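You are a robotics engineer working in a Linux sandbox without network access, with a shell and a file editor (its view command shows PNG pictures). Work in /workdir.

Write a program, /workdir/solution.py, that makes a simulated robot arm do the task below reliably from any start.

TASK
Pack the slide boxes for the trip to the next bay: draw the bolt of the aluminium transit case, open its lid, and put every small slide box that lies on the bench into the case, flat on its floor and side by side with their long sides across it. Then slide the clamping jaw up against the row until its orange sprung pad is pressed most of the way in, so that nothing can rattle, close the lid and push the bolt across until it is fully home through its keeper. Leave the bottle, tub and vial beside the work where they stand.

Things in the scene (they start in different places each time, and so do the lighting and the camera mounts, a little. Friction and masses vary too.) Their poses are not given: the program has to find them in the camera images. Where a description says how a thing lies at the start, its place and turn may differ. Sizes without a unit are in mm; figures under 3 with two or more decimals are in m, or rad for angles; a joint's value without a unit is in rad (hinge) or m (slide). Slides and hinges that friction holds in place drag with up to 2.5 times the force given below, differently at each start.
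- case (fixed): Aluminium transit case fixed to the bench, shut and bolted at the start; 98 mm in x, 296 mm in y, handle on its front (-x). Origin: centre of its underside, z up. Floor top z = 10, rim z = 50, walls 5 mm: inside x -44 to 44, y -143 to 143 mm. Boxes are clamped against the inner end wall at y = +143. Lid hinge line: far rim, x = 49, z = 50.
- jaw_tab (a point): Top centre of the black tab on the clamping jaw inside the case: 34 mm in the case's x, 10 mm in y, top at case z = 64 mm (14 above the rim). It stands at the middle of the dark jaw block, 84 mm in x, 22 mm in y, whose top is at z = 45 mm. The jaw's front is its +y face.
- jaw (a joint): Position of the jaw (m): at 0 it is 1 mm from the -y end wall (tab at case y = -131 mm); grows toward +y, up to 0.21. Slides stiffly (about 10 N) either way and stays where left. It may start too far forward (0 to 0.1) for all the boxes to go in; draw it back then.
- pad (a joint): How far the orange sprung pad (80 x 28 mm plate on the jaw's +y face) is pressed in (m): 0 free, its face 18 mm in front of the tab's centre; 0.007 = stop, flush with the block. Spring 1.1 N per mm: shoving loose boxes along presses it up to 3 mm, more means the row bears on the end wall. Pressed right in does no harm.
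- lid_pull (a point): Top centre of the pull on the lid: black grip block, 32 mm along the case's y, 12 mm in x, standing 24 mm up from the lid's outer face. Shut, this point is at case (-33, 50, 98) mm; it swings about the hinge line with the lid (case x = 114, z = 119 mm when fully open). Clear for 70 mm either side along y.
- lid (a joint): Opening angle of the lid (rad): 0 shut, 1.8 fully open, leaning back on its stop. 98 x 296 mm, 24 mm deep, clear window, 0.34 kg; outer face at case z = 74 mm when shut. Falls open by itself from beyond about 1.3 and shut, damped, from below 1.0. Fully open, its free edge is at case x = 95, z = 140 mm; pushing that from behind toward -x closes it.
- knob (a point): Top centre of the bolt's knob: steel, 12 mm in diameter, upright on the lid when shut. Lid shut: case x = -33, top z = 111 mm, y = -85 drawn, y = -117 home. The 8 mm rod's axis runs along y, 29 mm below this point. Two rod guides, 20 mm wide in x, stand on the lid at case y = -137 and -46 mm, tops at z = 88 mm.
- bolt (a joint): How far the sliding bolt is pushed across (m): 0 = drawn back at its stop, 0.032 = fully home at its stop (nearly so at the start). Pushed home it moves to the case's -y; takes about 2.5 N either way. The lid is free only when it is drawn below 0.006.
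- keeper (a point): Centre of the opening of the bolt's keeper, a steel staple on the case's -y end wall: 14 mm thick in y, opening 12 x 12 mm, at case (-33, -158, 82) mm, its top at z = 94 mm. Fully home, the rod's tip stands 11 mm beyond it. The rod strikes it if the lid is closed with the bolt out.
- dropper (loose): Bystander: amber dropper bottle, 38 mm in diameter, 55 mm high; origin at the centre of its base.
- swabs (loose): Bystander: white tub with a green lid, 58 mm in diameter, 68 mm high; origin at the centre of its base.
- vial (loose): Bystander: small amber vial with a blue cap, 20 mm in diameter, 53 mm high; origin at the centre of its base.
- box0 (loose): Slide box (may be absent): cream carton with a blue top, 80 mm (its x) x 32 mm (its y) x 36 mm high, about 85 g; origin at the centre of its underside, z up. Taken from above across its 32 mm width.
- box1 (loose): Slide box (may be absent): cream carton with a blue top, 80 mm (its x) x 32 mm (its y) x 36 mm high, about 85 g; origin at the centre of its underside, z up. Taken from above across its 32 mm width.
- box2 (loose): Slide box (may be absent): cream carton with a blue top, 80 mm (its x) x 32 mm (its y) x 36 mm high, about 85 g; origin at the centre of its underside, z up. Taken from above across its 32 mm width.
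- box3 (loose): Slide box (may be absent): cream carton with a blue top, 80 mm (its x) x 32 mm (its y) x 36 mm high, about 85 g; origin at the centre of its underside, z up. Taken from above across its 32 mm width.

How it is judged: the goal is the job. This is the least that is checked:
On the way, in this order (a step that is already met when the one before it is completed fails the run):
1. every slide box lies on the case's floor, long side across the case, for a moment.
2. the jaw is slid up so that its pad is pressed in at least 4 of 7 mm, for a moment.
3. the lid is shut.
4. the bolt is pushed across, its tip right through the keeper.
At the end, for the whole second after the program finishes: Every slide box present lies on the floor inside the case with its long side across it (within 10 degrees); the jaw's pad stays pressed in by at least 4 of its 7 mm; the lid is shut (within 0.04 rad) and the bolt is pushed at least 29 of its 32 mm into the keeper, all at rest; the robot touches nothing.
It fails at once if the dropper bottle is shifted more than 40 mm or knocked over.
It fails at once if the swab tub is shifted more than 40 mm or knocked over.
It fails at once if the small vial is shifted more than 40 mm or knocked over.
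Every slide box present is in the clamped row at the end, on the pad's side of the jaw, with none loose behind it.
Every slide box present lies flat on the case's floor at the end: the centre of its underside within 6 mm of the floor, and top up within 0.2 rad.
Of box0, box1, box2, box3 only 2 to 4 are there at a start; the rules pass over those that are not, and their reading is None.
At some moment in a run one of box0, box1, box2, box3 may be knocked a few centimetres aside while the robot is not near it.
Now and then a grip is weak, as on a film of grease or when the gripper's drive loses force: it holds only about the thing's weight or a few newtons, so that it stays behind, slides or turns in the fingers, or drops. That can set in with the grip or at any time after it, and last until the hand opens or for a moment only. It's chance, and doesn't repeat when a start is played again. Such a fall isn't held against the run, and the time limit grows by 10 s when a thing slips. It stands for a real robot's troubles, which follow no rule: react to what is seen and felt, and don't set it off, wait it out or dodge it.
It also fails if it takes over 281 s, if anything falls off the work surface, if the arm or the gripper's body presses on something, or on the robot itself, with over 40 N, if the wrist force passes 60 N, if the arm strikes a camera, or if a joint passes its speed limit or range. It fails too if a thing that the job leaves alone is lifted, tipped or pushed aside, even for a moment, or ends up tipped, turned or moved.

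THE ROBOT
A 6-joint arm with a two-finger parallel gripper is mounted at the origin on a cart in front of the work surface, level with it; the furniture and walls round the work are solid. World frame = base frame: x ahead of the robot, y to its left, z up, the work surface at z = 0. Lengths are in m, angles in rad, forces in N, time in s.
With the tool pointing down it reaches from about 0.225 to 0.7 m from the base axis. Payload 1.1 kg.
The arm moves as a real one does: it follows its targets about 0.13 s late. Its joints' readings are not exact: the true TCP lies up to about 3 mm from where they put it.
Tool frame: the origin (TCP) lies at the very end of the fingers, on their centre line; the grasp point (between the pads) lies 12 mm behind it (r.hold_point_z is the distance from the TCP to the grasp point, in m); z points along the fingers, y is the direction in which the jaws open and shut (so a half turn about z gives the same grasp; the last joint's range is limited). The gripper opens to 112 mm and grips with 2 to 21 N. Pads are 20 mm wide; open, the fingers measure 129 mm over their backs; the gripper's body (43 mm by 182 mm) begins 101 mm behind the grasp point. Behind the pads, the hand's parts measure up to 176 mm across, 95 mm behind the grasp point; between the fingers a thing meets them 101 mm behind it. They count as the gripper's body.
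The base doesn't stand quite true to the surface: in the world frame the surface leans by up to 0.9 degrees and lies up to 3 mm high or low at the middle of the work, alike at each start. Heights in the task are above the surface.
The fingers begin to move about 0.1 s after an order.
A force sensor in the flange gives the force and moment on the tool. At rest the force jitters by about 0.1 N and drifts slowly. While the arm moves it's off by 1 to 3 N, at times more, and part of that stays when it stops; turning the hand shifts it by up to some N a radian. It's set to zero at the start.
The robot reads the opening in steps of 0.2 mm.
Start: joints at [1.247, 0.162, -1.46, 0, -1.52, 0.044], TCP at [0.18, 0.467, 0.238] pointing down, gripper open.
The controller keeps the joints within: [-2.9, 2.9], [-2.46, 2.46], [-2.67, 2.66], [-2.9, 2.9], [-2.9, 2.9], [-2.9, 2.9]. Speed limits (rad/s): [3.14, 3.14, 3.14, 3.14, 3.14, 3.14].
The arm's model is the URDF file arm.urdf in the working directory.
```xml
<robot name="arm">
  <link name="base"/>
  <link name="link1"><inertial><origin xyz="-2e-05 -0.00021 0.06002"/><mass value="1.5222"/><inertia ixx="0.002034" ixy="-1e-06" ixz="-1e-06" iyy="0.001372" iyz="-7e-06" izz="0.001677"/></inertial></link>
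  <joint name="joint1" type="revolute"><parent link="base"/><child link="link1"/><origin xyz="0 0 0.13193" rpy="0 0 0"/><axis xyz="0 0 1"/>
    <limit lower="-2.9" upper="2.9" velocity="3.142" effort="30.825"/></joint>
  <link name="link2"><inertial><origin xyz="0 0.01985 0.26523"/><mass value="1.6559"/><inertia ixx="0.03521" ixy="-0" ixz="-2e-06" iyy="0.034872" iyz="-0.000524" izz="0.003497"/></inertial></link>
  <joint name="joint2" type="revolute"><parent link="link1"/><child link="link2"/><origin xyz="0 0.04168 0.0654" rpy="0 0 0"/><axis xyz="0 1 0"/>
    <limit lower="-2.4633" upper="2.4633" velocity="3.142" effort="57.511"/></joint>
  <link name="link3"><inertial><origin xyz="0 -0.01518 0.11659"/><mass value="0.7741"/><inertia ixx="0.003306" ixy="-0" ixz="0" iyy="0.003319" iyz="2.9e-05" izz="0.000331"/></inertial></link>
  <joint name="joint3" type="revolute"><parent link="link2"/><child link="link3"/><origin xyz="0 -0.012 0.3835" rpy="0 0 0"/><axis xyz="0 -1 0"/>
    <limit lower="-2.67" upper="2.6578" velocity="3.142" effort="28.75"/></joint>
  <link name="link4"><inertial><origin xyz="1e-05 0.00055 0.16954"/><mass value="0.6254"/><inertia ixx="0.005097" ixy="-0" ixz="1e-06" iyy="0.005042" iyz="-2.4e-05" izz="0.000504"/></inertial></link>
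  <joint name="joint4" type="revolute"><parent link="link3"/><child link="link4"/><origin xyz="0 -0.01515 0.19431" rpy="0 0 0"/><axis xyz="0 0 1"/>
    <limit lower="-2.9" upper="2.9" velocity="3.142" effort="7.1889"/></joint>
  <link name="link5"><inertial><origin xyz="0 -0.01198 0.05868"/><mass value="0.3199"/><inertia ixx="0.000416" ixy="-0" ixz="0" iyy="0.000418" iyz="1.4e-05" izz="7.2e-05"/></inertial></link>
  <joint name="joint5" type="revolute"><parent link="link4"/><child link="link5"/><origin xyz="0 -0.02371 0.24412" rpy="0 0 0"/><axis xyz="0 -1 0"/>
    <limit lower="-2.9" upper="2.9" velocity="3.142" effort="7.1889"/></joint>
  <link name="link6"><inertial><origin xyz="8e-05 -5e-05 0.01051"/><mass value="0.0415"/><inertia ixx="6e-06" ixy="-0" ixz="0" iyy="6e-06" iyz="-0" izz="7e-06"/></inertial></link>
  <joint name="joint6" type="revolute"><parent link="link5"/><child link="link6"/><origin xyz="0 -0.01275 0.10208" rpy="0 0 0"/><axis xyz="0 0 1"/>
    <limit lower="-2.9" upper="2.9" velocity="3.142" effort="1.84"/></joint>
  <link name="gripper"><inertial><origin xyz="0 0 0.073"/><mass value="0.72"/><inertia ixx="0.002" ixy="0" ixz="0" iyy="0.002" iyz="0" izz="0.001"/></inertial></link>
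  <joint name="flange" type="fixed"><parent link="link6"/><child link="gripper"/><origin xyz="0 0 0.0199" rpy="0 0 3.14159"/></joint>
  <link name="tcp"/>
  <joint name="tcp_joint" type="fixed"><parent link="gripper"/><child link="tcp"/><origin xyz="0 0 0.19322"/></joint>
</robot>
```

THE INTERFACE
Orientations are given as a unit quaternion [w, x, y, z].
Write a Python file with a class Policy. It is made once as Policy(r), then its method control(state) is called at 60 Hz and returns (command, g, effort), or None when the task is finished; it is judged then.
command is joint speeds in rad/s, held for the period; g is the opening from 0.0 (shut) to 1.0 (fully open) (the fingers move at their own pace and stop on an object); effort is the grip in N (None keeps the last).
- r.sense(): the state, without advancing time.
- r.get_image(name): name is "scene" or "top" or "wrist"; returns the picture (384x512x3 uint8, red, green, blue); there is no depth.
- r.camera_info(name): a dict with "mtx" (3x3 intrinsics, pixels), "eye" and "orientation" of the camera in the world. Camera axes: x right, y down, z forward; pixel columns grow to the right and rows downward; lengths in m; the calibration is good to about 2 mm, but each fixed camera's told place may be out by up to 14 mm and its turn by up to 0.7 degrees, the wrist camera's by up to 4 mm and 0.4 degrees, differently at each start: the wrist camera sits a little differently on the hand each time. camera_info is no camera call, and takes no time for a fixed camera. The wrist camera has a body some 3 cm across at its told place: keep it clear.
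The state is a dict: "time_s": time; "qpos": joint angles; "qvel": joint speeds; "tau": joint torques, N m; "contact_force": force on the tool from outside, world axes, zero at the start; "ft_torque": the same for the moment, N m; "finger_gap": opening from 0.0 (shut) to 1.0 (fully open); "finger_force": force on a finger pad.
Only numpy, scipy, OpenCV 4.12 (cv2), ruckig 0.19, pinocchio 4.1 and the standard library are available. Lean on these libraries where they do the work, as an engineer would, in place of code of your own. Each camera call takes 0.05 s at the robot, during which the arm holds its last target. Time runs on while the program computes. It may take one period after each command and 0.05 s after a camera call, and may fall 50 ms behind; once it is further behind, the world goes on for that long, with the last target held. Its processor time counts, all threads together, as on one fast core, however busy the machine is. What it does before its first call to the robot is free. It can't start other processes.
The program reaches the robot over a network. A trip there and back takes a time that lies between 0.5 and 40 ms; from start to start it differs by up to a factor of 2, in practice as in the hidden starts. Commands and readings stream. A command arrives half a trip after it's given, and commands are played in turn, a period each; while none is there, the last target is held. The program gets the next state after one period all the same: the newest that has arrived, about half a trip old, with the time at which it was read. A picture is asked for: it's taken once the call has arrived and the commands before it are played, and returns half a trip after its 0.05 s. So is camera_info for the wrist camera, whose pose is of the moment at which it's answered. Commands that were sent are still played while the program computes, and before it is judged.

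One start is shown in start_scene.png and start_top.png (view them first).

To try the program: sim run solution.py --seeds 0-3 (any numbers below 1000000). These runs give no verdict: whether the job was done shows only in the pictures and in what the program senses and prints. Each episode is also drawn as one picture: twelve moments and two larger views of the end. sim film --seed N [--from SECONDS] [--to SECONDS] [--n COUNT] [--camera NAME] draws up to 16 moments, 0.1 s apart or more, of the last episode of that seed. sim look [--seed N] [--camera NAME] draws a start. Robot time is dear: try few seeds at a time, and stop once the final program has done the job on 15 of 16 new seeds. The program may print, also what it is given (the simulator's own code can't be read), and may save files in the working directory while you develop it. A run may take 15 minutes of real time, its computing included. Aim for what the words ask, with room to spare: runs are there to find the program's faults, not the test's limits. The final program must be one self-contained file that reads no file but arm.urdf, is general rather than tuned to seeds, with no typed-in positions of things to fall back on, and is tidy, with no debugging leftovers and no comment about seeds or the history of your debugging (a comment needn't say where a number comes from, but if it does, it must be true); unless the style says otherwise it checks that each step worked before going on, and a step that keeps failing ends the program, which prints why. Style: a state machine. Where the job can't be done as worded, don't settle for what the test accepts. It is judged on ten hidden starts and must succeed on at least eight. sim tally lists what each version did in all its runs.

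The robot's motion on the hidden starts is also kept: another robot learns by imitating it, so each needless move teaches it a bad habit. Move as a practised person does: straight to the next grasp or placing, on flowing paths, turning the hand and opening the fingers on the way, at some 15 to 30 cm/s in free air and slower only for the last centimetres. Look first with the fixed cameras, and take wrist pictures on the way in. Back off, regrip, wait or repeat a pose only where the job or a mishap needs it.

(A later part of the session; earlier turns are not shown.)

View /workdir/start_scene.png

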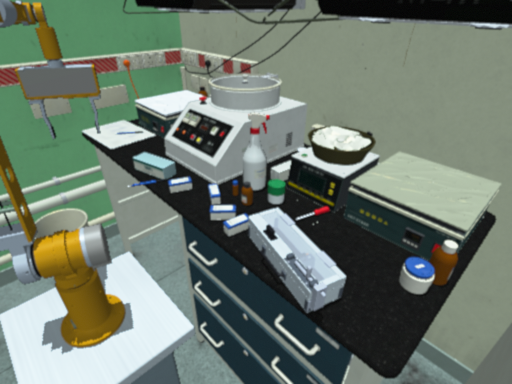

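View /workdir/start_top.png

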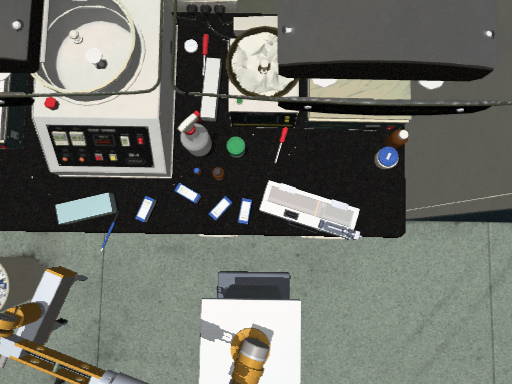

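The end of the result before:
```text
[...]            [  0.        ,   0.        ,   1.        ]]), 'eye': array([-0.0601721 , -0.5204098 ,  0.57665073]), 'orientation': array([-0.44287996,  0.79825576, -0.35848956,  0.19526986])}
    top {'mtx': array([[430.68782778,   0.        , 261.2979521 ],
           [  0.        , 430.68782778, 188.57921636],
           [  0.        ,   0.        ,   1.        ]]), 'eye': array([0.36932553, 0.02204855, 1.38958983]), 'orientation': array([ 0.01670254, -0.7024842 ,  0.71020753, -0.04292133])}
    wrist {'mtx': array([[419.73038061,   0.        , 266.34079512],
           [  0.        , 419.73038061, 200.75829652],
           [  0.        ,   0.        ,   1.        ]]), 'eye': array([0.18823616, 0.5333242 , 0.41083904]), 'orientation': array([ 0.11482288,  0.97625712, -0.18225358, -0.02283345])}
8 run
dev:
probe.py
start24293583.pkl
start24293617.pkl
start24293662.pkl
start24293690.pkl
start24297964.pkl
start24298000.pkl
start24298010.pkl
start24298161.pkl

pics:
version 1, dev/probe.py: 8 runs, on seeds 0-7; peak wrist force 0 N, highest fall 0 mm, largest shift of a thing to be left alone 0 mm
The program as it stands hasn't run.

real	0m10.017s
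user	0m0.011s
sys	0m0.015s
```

```bash
cd /workdir; cat > dev/v.py <<'E'
import pickle,glob,cv2,numpy as np,os
ey={-0.0441:0,-0.0245:1,-0.0514:2,-0.0393:3,-0.0337:4,-0.0334:5,-0.0247:6,-0.0602:7}
for f in glob.glob('dev/start2*.pkl'):
    d=pickle.load(open(f,'rb')); os.rename(f,f"dev/s{ey[round(d['scene'][1]['eye'][0],4)]}.pkl")
T=[];S=[]
for i in range(8):
    d=pickle.load(open(f'dev/s{i}.pkl','rb'))
    T.append(cv2.resize(d['top'][0][110:280,90:420,::-1],None,fx=2.5,fy=2.5,interpolation=cv2.INTER_CUBIC))
    S.append(cv2.resize(d['scene'][0][140:330,120:400,::-1],None,fx=2.5,fy=2.5,interpolation=cv2.INTER_CUBIC))
g=lambda L:np.vstack([np.hstack(L[i:i+2]) for i in range(0,8,2)])
cv2.imwrite('dev/T.png',g(T));cv2.imwrite('dev/S.png',g(S));cv2.imwrite('dev/W.png',d['wrist'][0][...,::-1])
E
python3 dev/v.py; ls pics
```

View /workdir/dev/T.png

View /workdir/dev/S.png

View /workdir/dev/W.png

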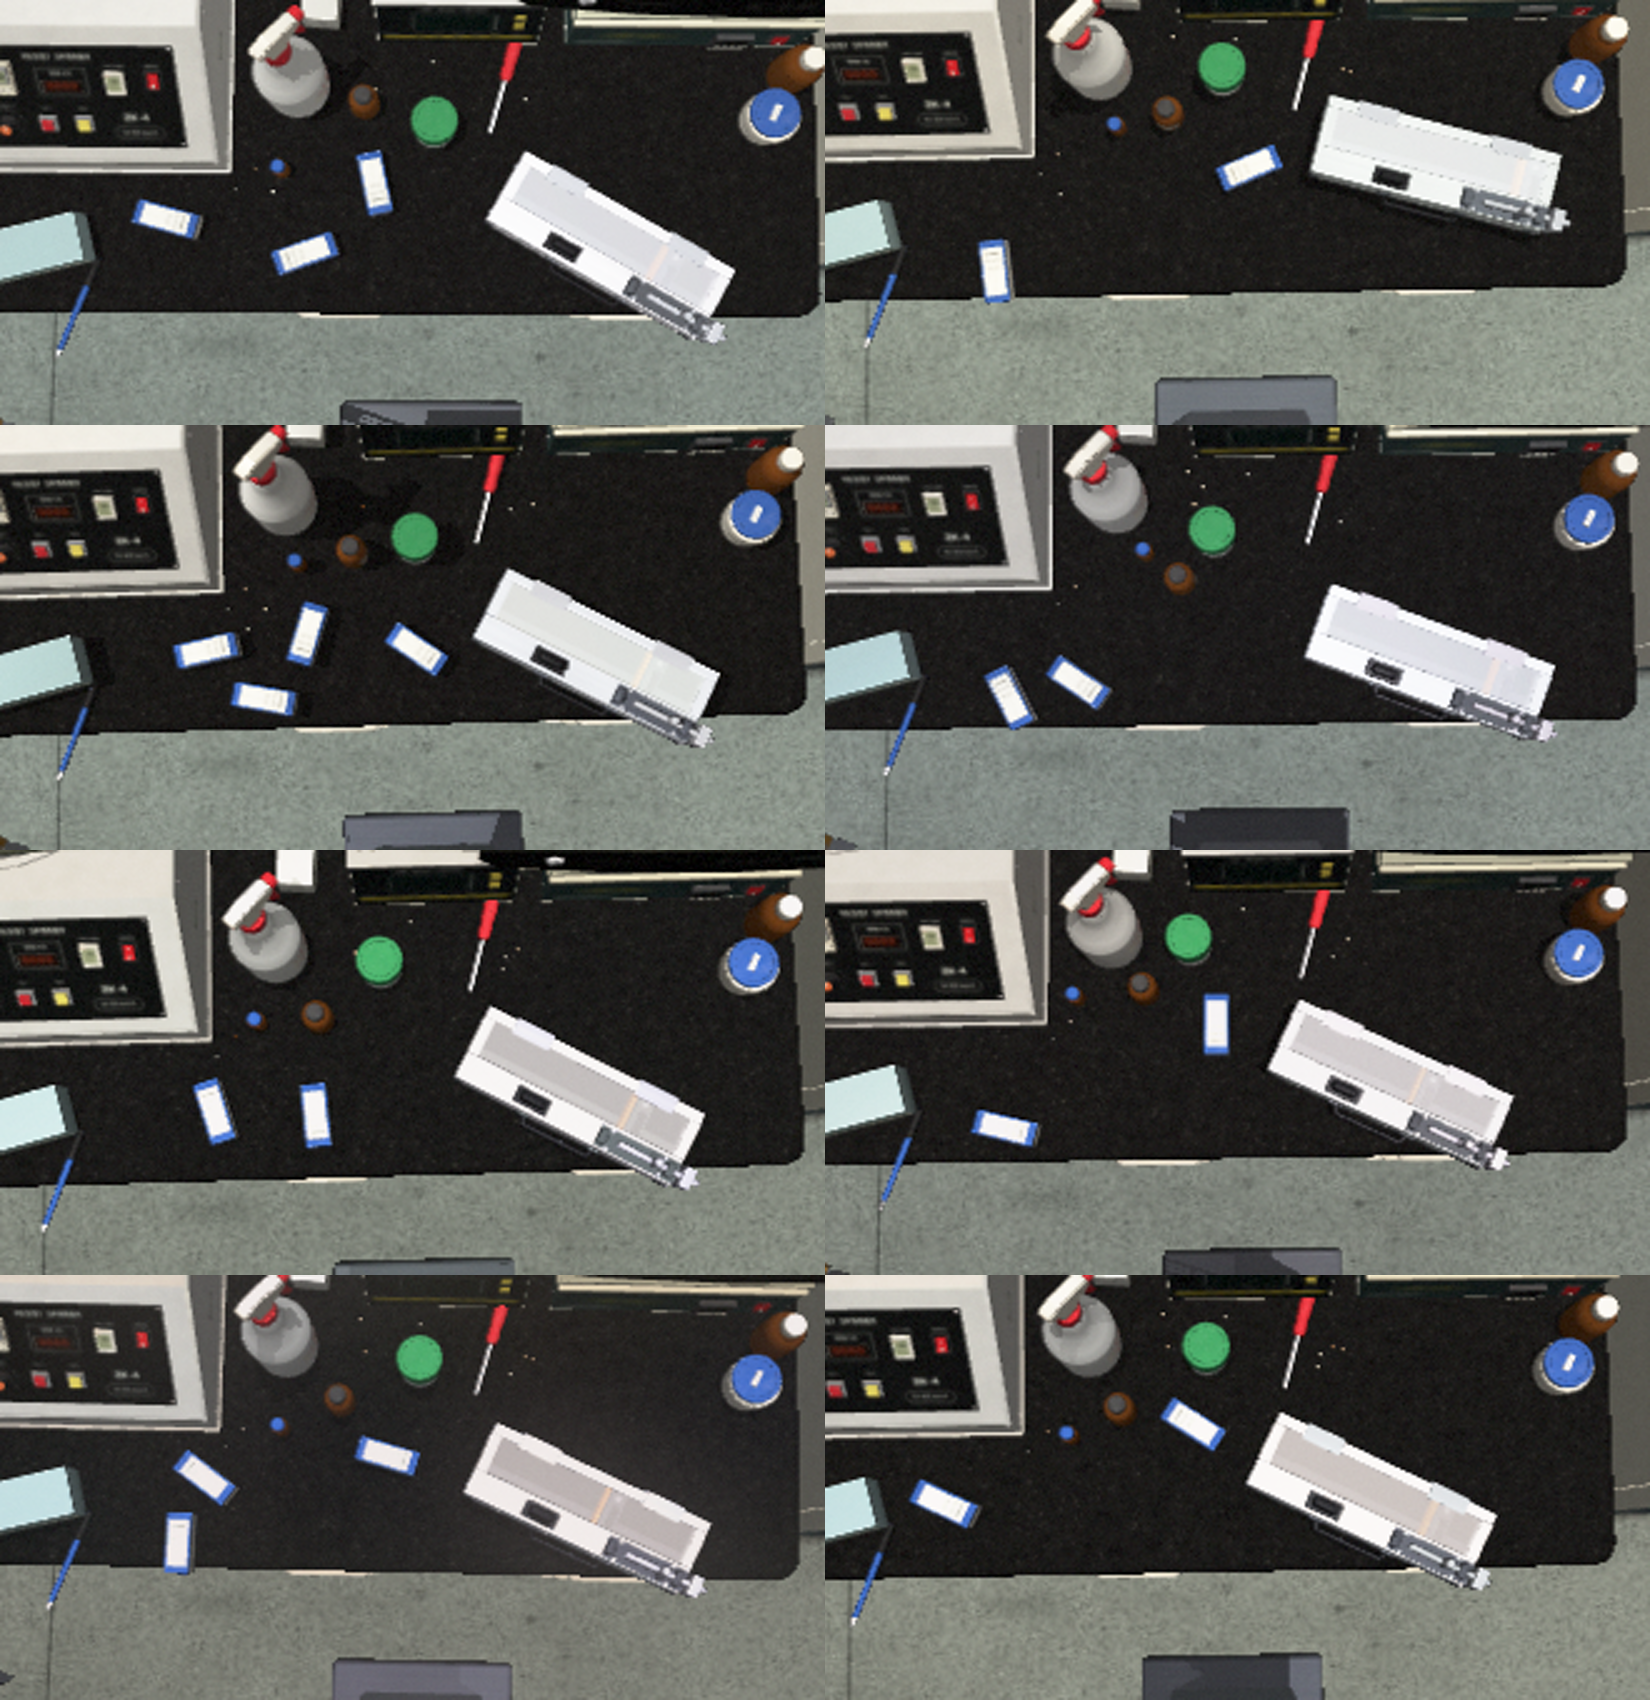

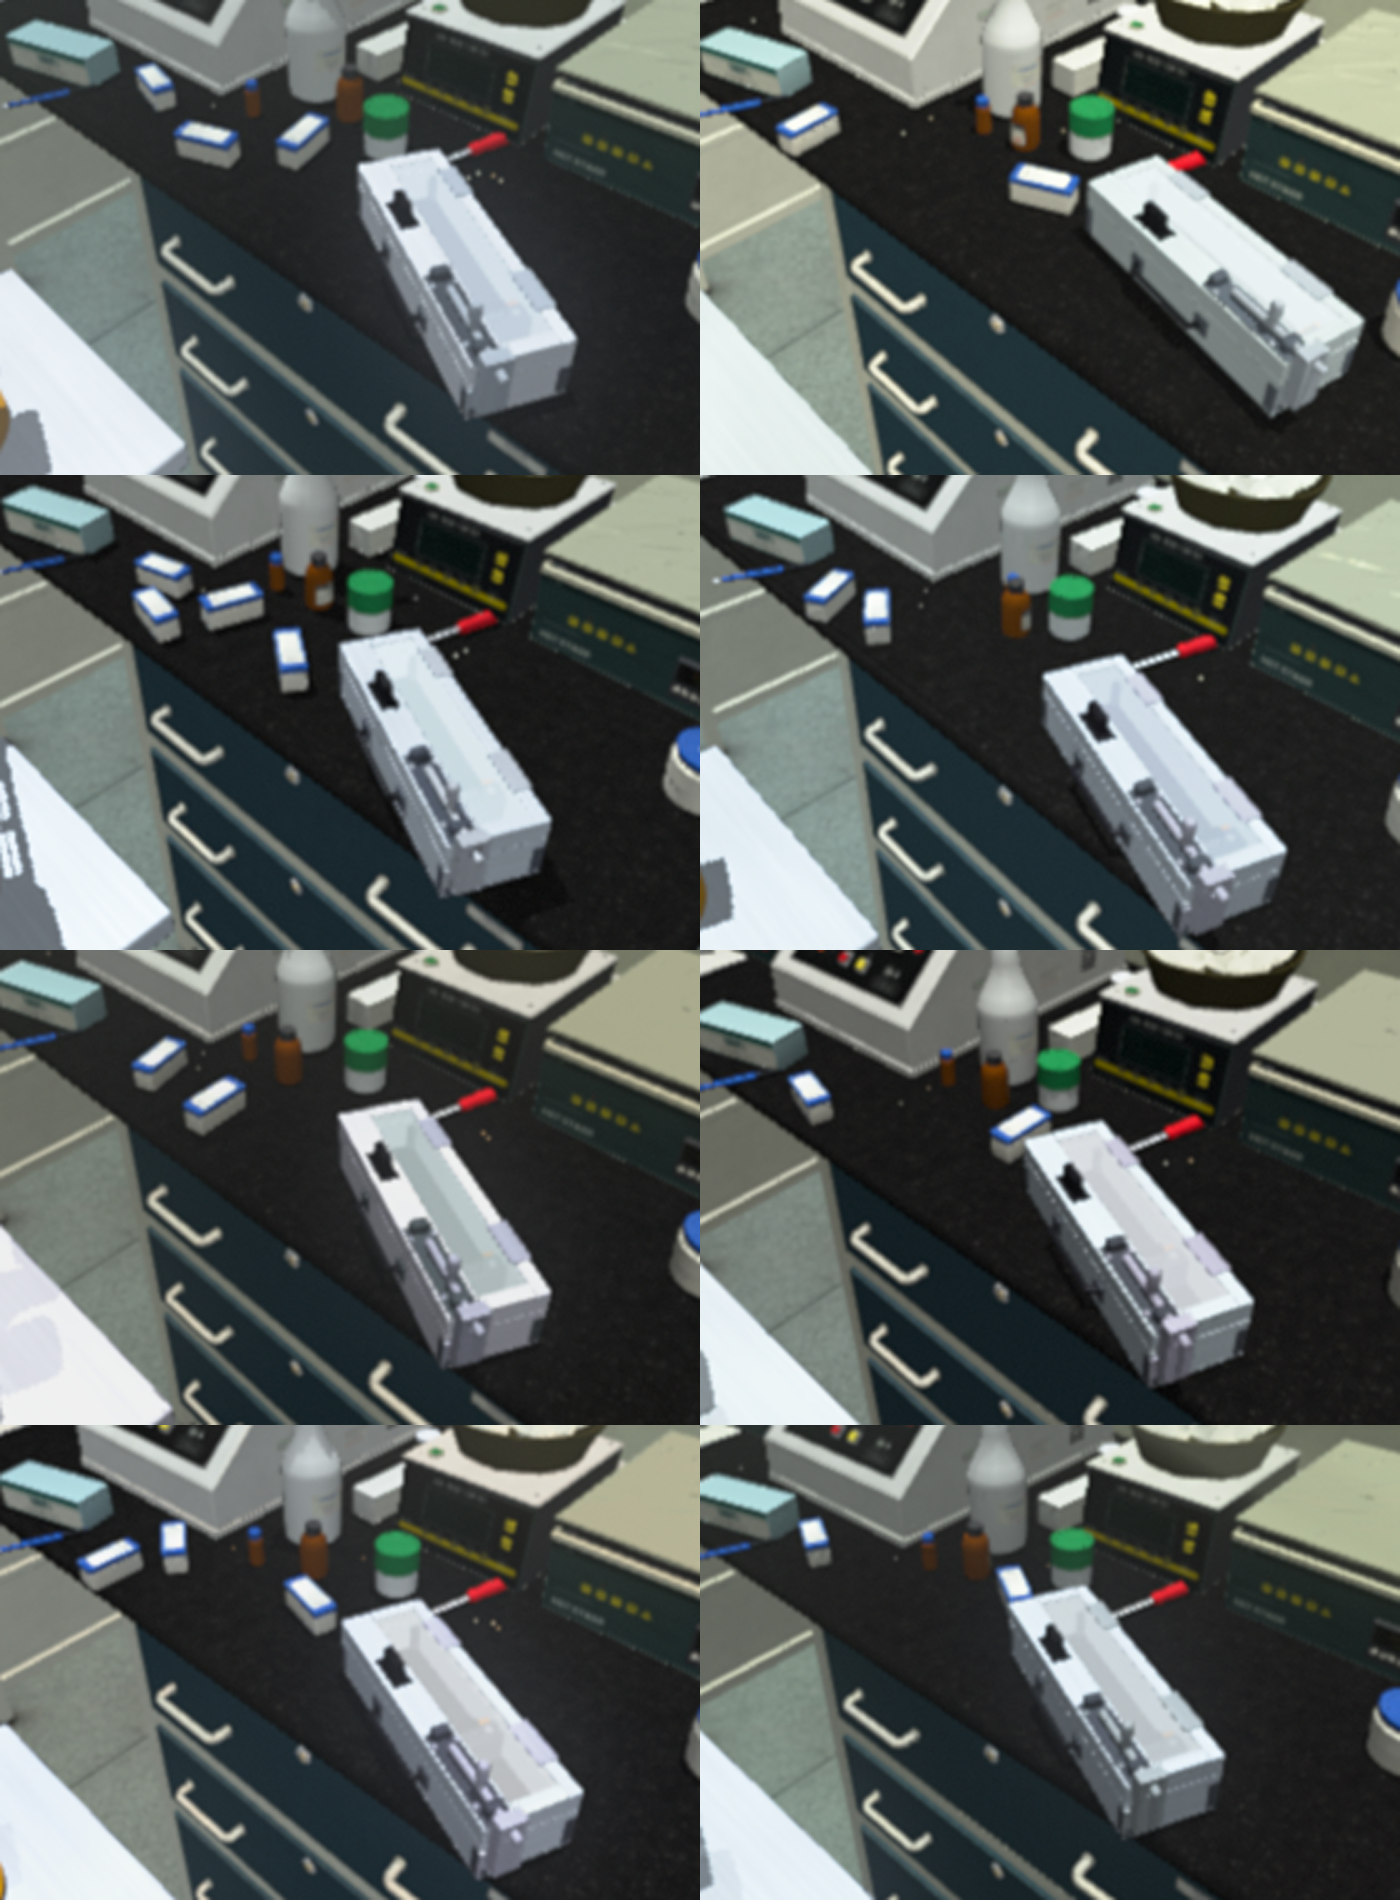

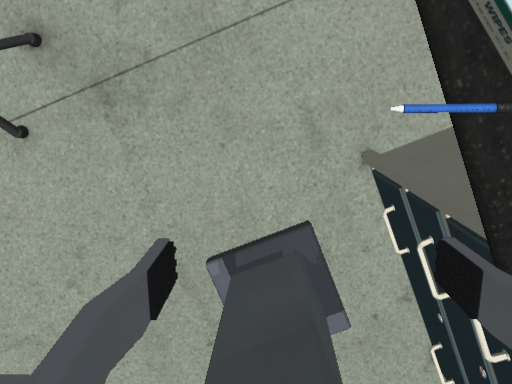

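```bash
cd /workdir; cat > dev/g.py <<'E'
import pickle,numpy as np,pinocchio as pin,cv2
from scipy.spatial.transform import Rotation as Ro
np.set_printoptions(precision=4,suppress=True)
m=pin.buildModelFromUrdf('arm.urdf');D=m.createData();f=m.getFrameId('tcp')
W=[]
for i in range(8):
    d=pickle.load(open(f'dev/s{i}.pkl','rb'))
    pin.framesForwardKinematics(m,D,d['st']['qpos']);T=D.oMf[f].homogeneous
    c=d['wrist'][1];R=Ro.from_quat(c['orientation'],scalar_first=True).as_matrix()
    Rc=T[:3,:3].T@R;pc=T[:3,:3].T@(c['eye']-T[:3,3])
    if i<2: print(T,Rc,pc,sep='\n')
    im=cv2.resize(d['wrist'][0][200:,:,::-1],None,fx=2,fy=2,interpolation=cv2.INTER_CUBIC)
    for p in [(x,y,z) for x in(-.01,.01) for y in (-.056,.056) for z in (0,-.023)]:
        u=c['mtx']@Rc.T@(np.array(p)-pc);u=u[:2]/u[2]
        cv2.circle(im,(int(u[0]*2+.5),int((u[1]-200)*2+.5)),2,(0,0,255),-1)
    W.append(im)
cv2.imwrite('dev/W.png',np.vstack([np.hstack(W[i:i+2]) for i in range(0,8,2)]))
E
python3 dev/g.py
```

View /workdir/dev/W.png

```text
[[ 0.3618  0.9322 -0.0038  0.1797]
 [ 0.9322 -0.3619 -0.0021  0.4655]
 [-0.0033 -0.0028 -1.      0.2383]
 [ 0.      0.      0.      1.    ]]
[[ 0.0008 -0.9734 -0.2293]
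 [ 1.      0.0008  0.0002]
 [-0.0001 -0.2293  0.9734]]
[ 0.0658 -0.0171 -0.1727]
[[ 0.3619  0.9322 -0.0038  0.1797]
 [ 0.9322 -0.3619 -0.0021  0.4655]
 [-0.0033 -0.0028 -1.      0.2383]
 [ 0.      0.      0.      1.    ]]
[[ 0.0008 -0.9734 -0.2293]
 [ 1.      0.0008  0.0002]
 [-0.0001 -0.2293  0.9734]]
[ 0.0658 -0.0171 -0.1727]
```

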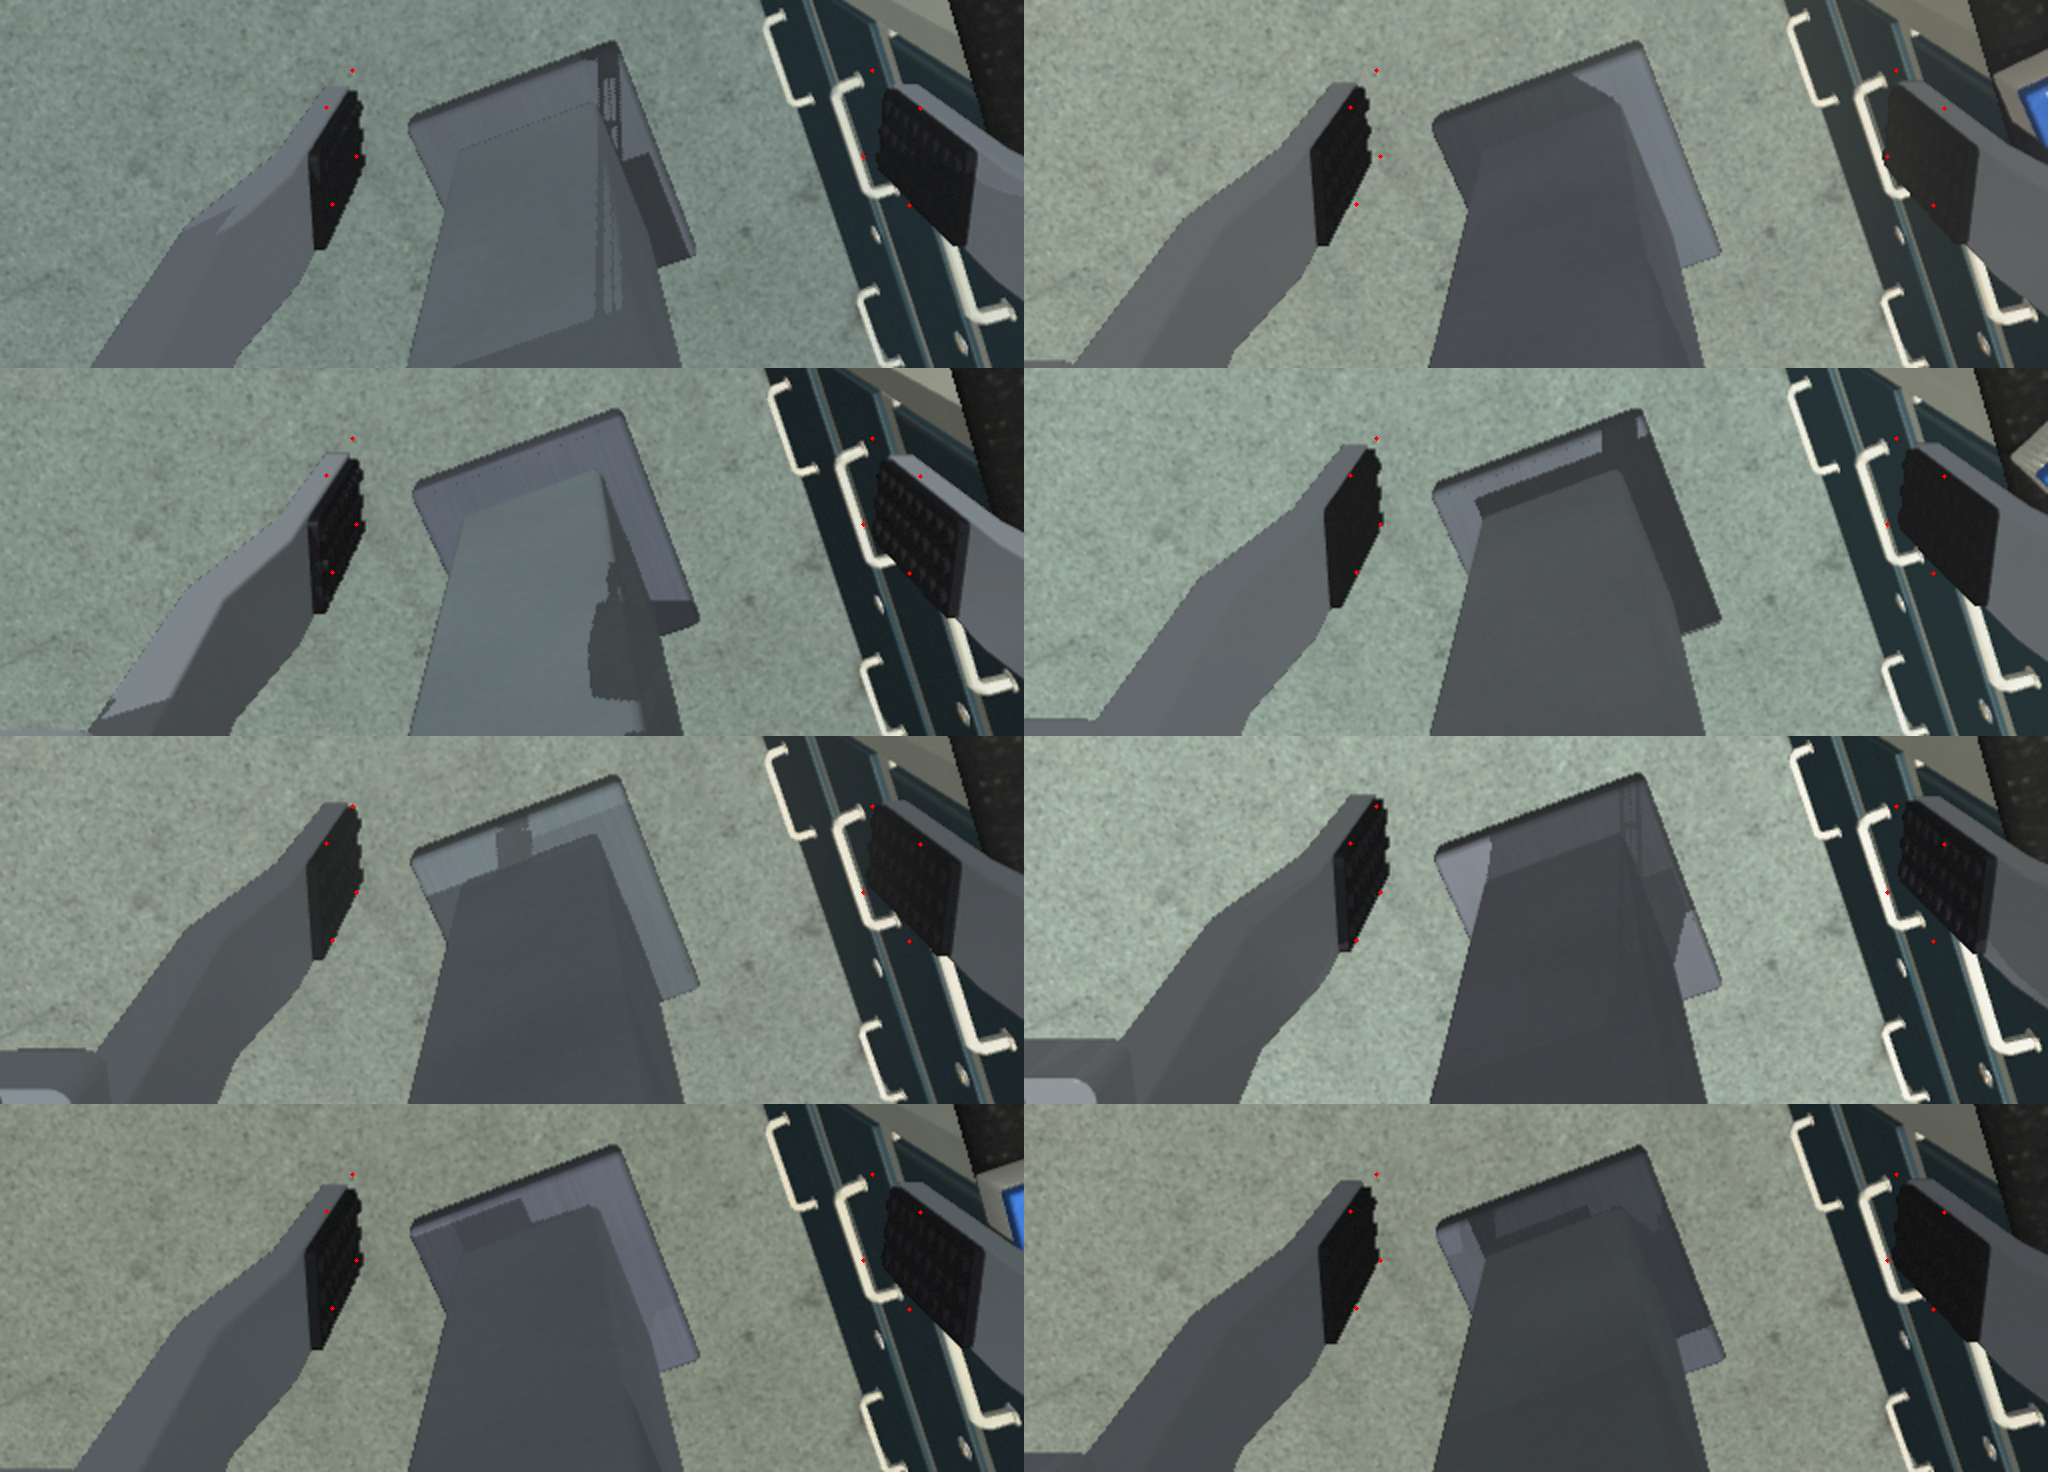

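```bash
cd /workdir; cat > dev/rect.py <<'E'
import pickle,numpy as np,cv2
from scipy.spatial.transform import Rotation as Ro
L=[]
for i in (0,1,2,5):
    d=pickle.load(open(f'dev/s{i}.pkl','rb'));im,c=d['top']
    R=Ro.from_quat(c['orientation'],scalar_first=True).as_matrix()
    s=.001
    A=np.array([[0,-s,.75],[-s,0,.5],[0,0,.036]])-np.outer(c['eye'],[0,0,1])
    H=c['mtx']@R.T@A
    o=cv2.warpPerspective(im,H,(1000,520),flags=cv2.WARP_INVERSE_MAP|cv2.INTER_CUBIC)[...,::-1].copy()
    for x in np.arange(.3,.75,.1): cv2.line(o,(0,int((.75-x)/s)),(1000,int((.75-x)/s)),(0,200,200),1);cv2.putText(o,f'{x:.1f}',(0,int((.75-x)/s)),0,.5,(0,255,255))
    for y in np.arange(-.4,.5,.1): cv2.line(o,(int((.5-y)/s),0),(int((.5-y)/s),520),(0,200,200),1);cv2.putText(o,f'{y:.1f}',(int((.5-y)/s),515),0,.5,(0,255,255))
    L.append(o)
cv2.imwrite('dev/W.png',np.vstack([np.hstack(L[:2]),np.hstack(L[2:])]))
E
python3 dev/rect.py
```

View /workdir/dev/W.png

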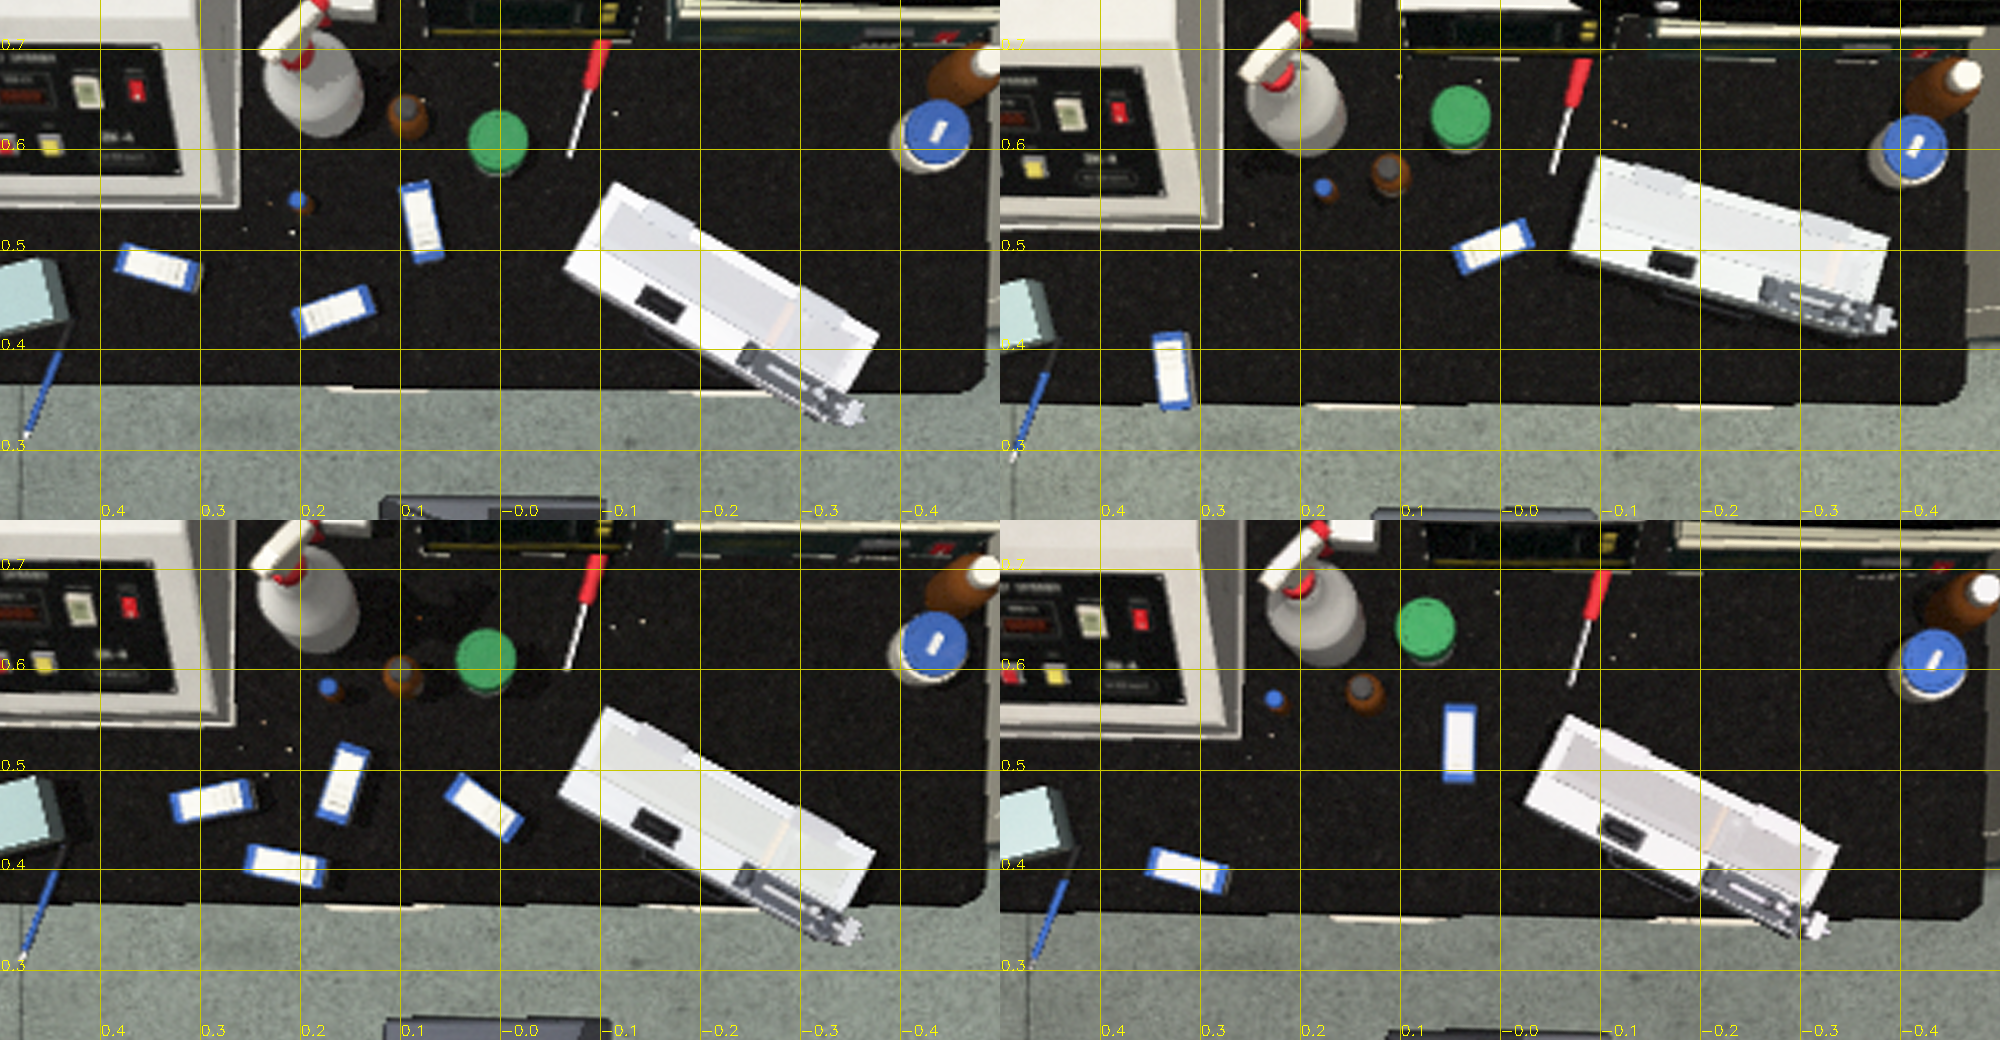

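```bash
cd /workdir; cat > dev/core.py <<'E'
import numpy as np, cv2, pinocchio as pin, pickle, time
from scipy.spatial.transform import Rotation
DT=1/60
def rot(v): return cv2.Rodrigues(np.array(v,float))[0]
def hom(R,p):
    T=np.eye(4);T[:3,:3]=R;T[:3,3]=p;return T
def tool(p): return hom(rot([0,0,p[3]])@rot([0,p[4],0])@np.diag([1.,-1,-1]),p[:3])
class Base:
    def __init__(s,r):
        s.r=r;s.m=pin.buildModelFromUrdf('arm.urdf');s.d=s.m.createData();s.f=s.m.getFrameId('tcp')
        s.st=r.sense();s.q=s.st['qpos'].copy();T=s.fk(s.q)
        s.p=np.r_[T[:3,3],np.arctan2(T[1,0],T[0,0]),0];s.g=1.;s.e=15;s.log=[];s.pics=[];s.gen=s.run()
    def fk(s,q):
        pin.framesForwardKinematics(s.m,s.d,q);return s.d.oMf[s.f].homogeneous.copy()
    def ik(s,T,q):
        for _ in range(3):
            C=s.fk(q);e=np.r_[T[:3,3]-C[:3,3],pin.log3(T[:3,:3]@C[:3,:3].T)]
            J=pin.computeFrameJacobian(s.m,s.d,q,s.f,pin.LOCAL_WORLD_ALIGNED)
            q=q+np.linalg.solve(J,e)
        return q
    def go(s,p,v=.25):
        a=s.p.copy();p=np.array(p,float);T=max(np.linalg.norm(p[:3]-a[:3])/v*1.5,np.abs(p[3:]-a[3:]).max(),.3);n=int(T/DT)
        for i in range(1,n+1):
            u=i/n;s.p=a+(p-a)*u*u*(3-2*u);yield
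    def wait(s,t):
        for _ in range(int(t/DT)):yield
    def pic(s,tag,cams=('wrist',)):
        for c in cams:
            t0=s.r.sense()['time_s'];im=s.r.get_image(c);st=s.r.sense();ci=s.r.camera_info(c)
            s.pics.append(dict(tag=tag,cam=c,im=im,ci=ci,st=st,t0=t0,t2=s.r.sense()['time_s'],n=len(s.log)))
    def control(s,st):
        s.st=st
        try: next(s.gen)
        except StopIteration:
            pickle.dump((s.log,s.pics),open(f'/workdir/dev/{s.name}_{s.r.camera_info("top")["eye"][0]:.4f}.pkl','wb'));return None
        q=s.ik(tool(s.p),s.q);v=np.clip((q-s.q)/DT,-2.5,2.5);s.q=s.q+v*DT
        s.log.append((dict(st),s.q.copy(),s.p.copy(),s.g))
        return v,s.g,s.e
def rectify(im,c,z,x0,y0,s,size):
    R=Rotation.from_quat(c['orientation'],scalar_first=True).as_matrix()
    A=np.array([[0,-s,x0],[-s,0,y0],[0,0,z]])-np.outer(c['eye'],[0,0,1])
    return cv2.warpPerspective(im,c['mtx']@R.T@A,size,flags=cv2.WARP_INVERSE_MAP|cv2.INTER_LINEAR)
def coarse(im,c):
    s=.004;g=rectify(im,c,.074,.8,.6,s,(300,150)).min(2).astype(np.float32)
    best=(-1,)
    u,v=np.meshgrid(np.arange(-42,43)*s,np.arange(-42,43)*s)
    for yaw in np.radians(np.arange(-60,61,3)):
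        x=-v*np.cos(yaw)-u*np.sin(yaw);y=v*np.sin(yaw)-u*np.cos(yaw)
        inn=(abs(x)<.049)&(abs(y)<.148);ring=(abs(x)<.065)&(abs(y)<.164)&~inn
        t=(inn/inn.sum()-ring/ring.sum()).astype(np.float32)
        sc=cv2.filter2D(g,-1,t);_,m,_,l=cv2.minMaxLoc(sc)
        if m>best[0]:best=(m,.8-l[1]*s,.6-l[0]*s,yaw)
    return best
E
cat > dev/ex1.py <<'E'
exec(open('/workdir/dev/core.py').read())
class Policy(Base):
    name='ex1'
    def run(s):
        s.pic('start',('top','wrist'))
        _,x,y,a=coarse(s.pics[0]['im'],s.pics[0]['ci']);print(_,x,y,a)
        C=lambda u,v,z,da=0,t=0:[x+u*np.cos(a)-v*np.sin(a),y+u*np.sin(a)+v*np.cos(a),z,a+da,t]
        for g in (.5,.25,0):
            s.g=g;yield from s.wait(.7);s.pic(f'g{g}')
        s.g=.4
        yield from s.go([.41,.2,.2,0,0]);yield from s.wait(.4);s.pic('boxes')
        yield from s.go(C(-.033,0,.24));yield from s.wait(.4);s.pic('c1')
        yield from s.go(C(-.033,-.06,.18));s.pic('c2m');yield from s.wait(.5);s.pic('c2')
        yield from s.go(C(-.033,-.117,.14));yield from s.wait(.4);s.pic('c3',('wrist','scene'))
        yield from s.go(C(-.033,.05,.14));yield from s.wait(.4);s.pic('c4',('wrist','scene','top'))
E
sim run dev/ex1.py --seeds 0-2; ls dev pics
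```

```text
seed 0: ran (12.99 s, 0.1 s of it while the program computed)
  peaks (forces smoothed over 0.04 s; joint_speed as a share of its limit): {'wrist_N': 1.73, 'joint_speed': 0.2}
  printed:
    144.6856689453125 0.44800000000000006 -0.21200000000000008 -0.5235987755982988
seed 1: ran (13.07 s, 0.1 s of it while the program computed)
  peaks (forces smoothed over 0.04 s; joint_speed as a share of its limit): {'wrist_N': 1.84, 'joint_speed': 0.19}
  printed:
    164.3050079345703 0.504 -0.22000000000000008 -0.2617993877991494
seed 2: ran (12.92 s, 0.1 s of it while the program computed)
  peaks (forces smoothed over 0.04 s; joint_speed as a share of its limit): {'wrist_N': 1.73, 'joint_speed': 0.2}
  printed:
    144.67962646484375 0.44800000000000006 -0.20800000000000007 -0.47123889803846897
seed 0 drawn, picture: /workdir/pics/film_11_0.png
seed 1 drawn, picture: /workdir/pics/film_11_1.png
seed 2 drawn, picture: /workdir/pics/film_11_2.png
3 run
dev:
S.png
T.png
W.png
core.py
ex1.py
ex1_0.3631.pkl
ex1_0.3700.pkl
ex1_0.3801.pkl
g.py
probe.py
rect.py
s0.pkl
s1.pkl
s2.pkl
s3.pkl
s4.pkl
s5.pkl
s6.pkl
s7.pkl
v.py

pics:
film_11_0.png
film_11_1.png
film_11_2.png
```

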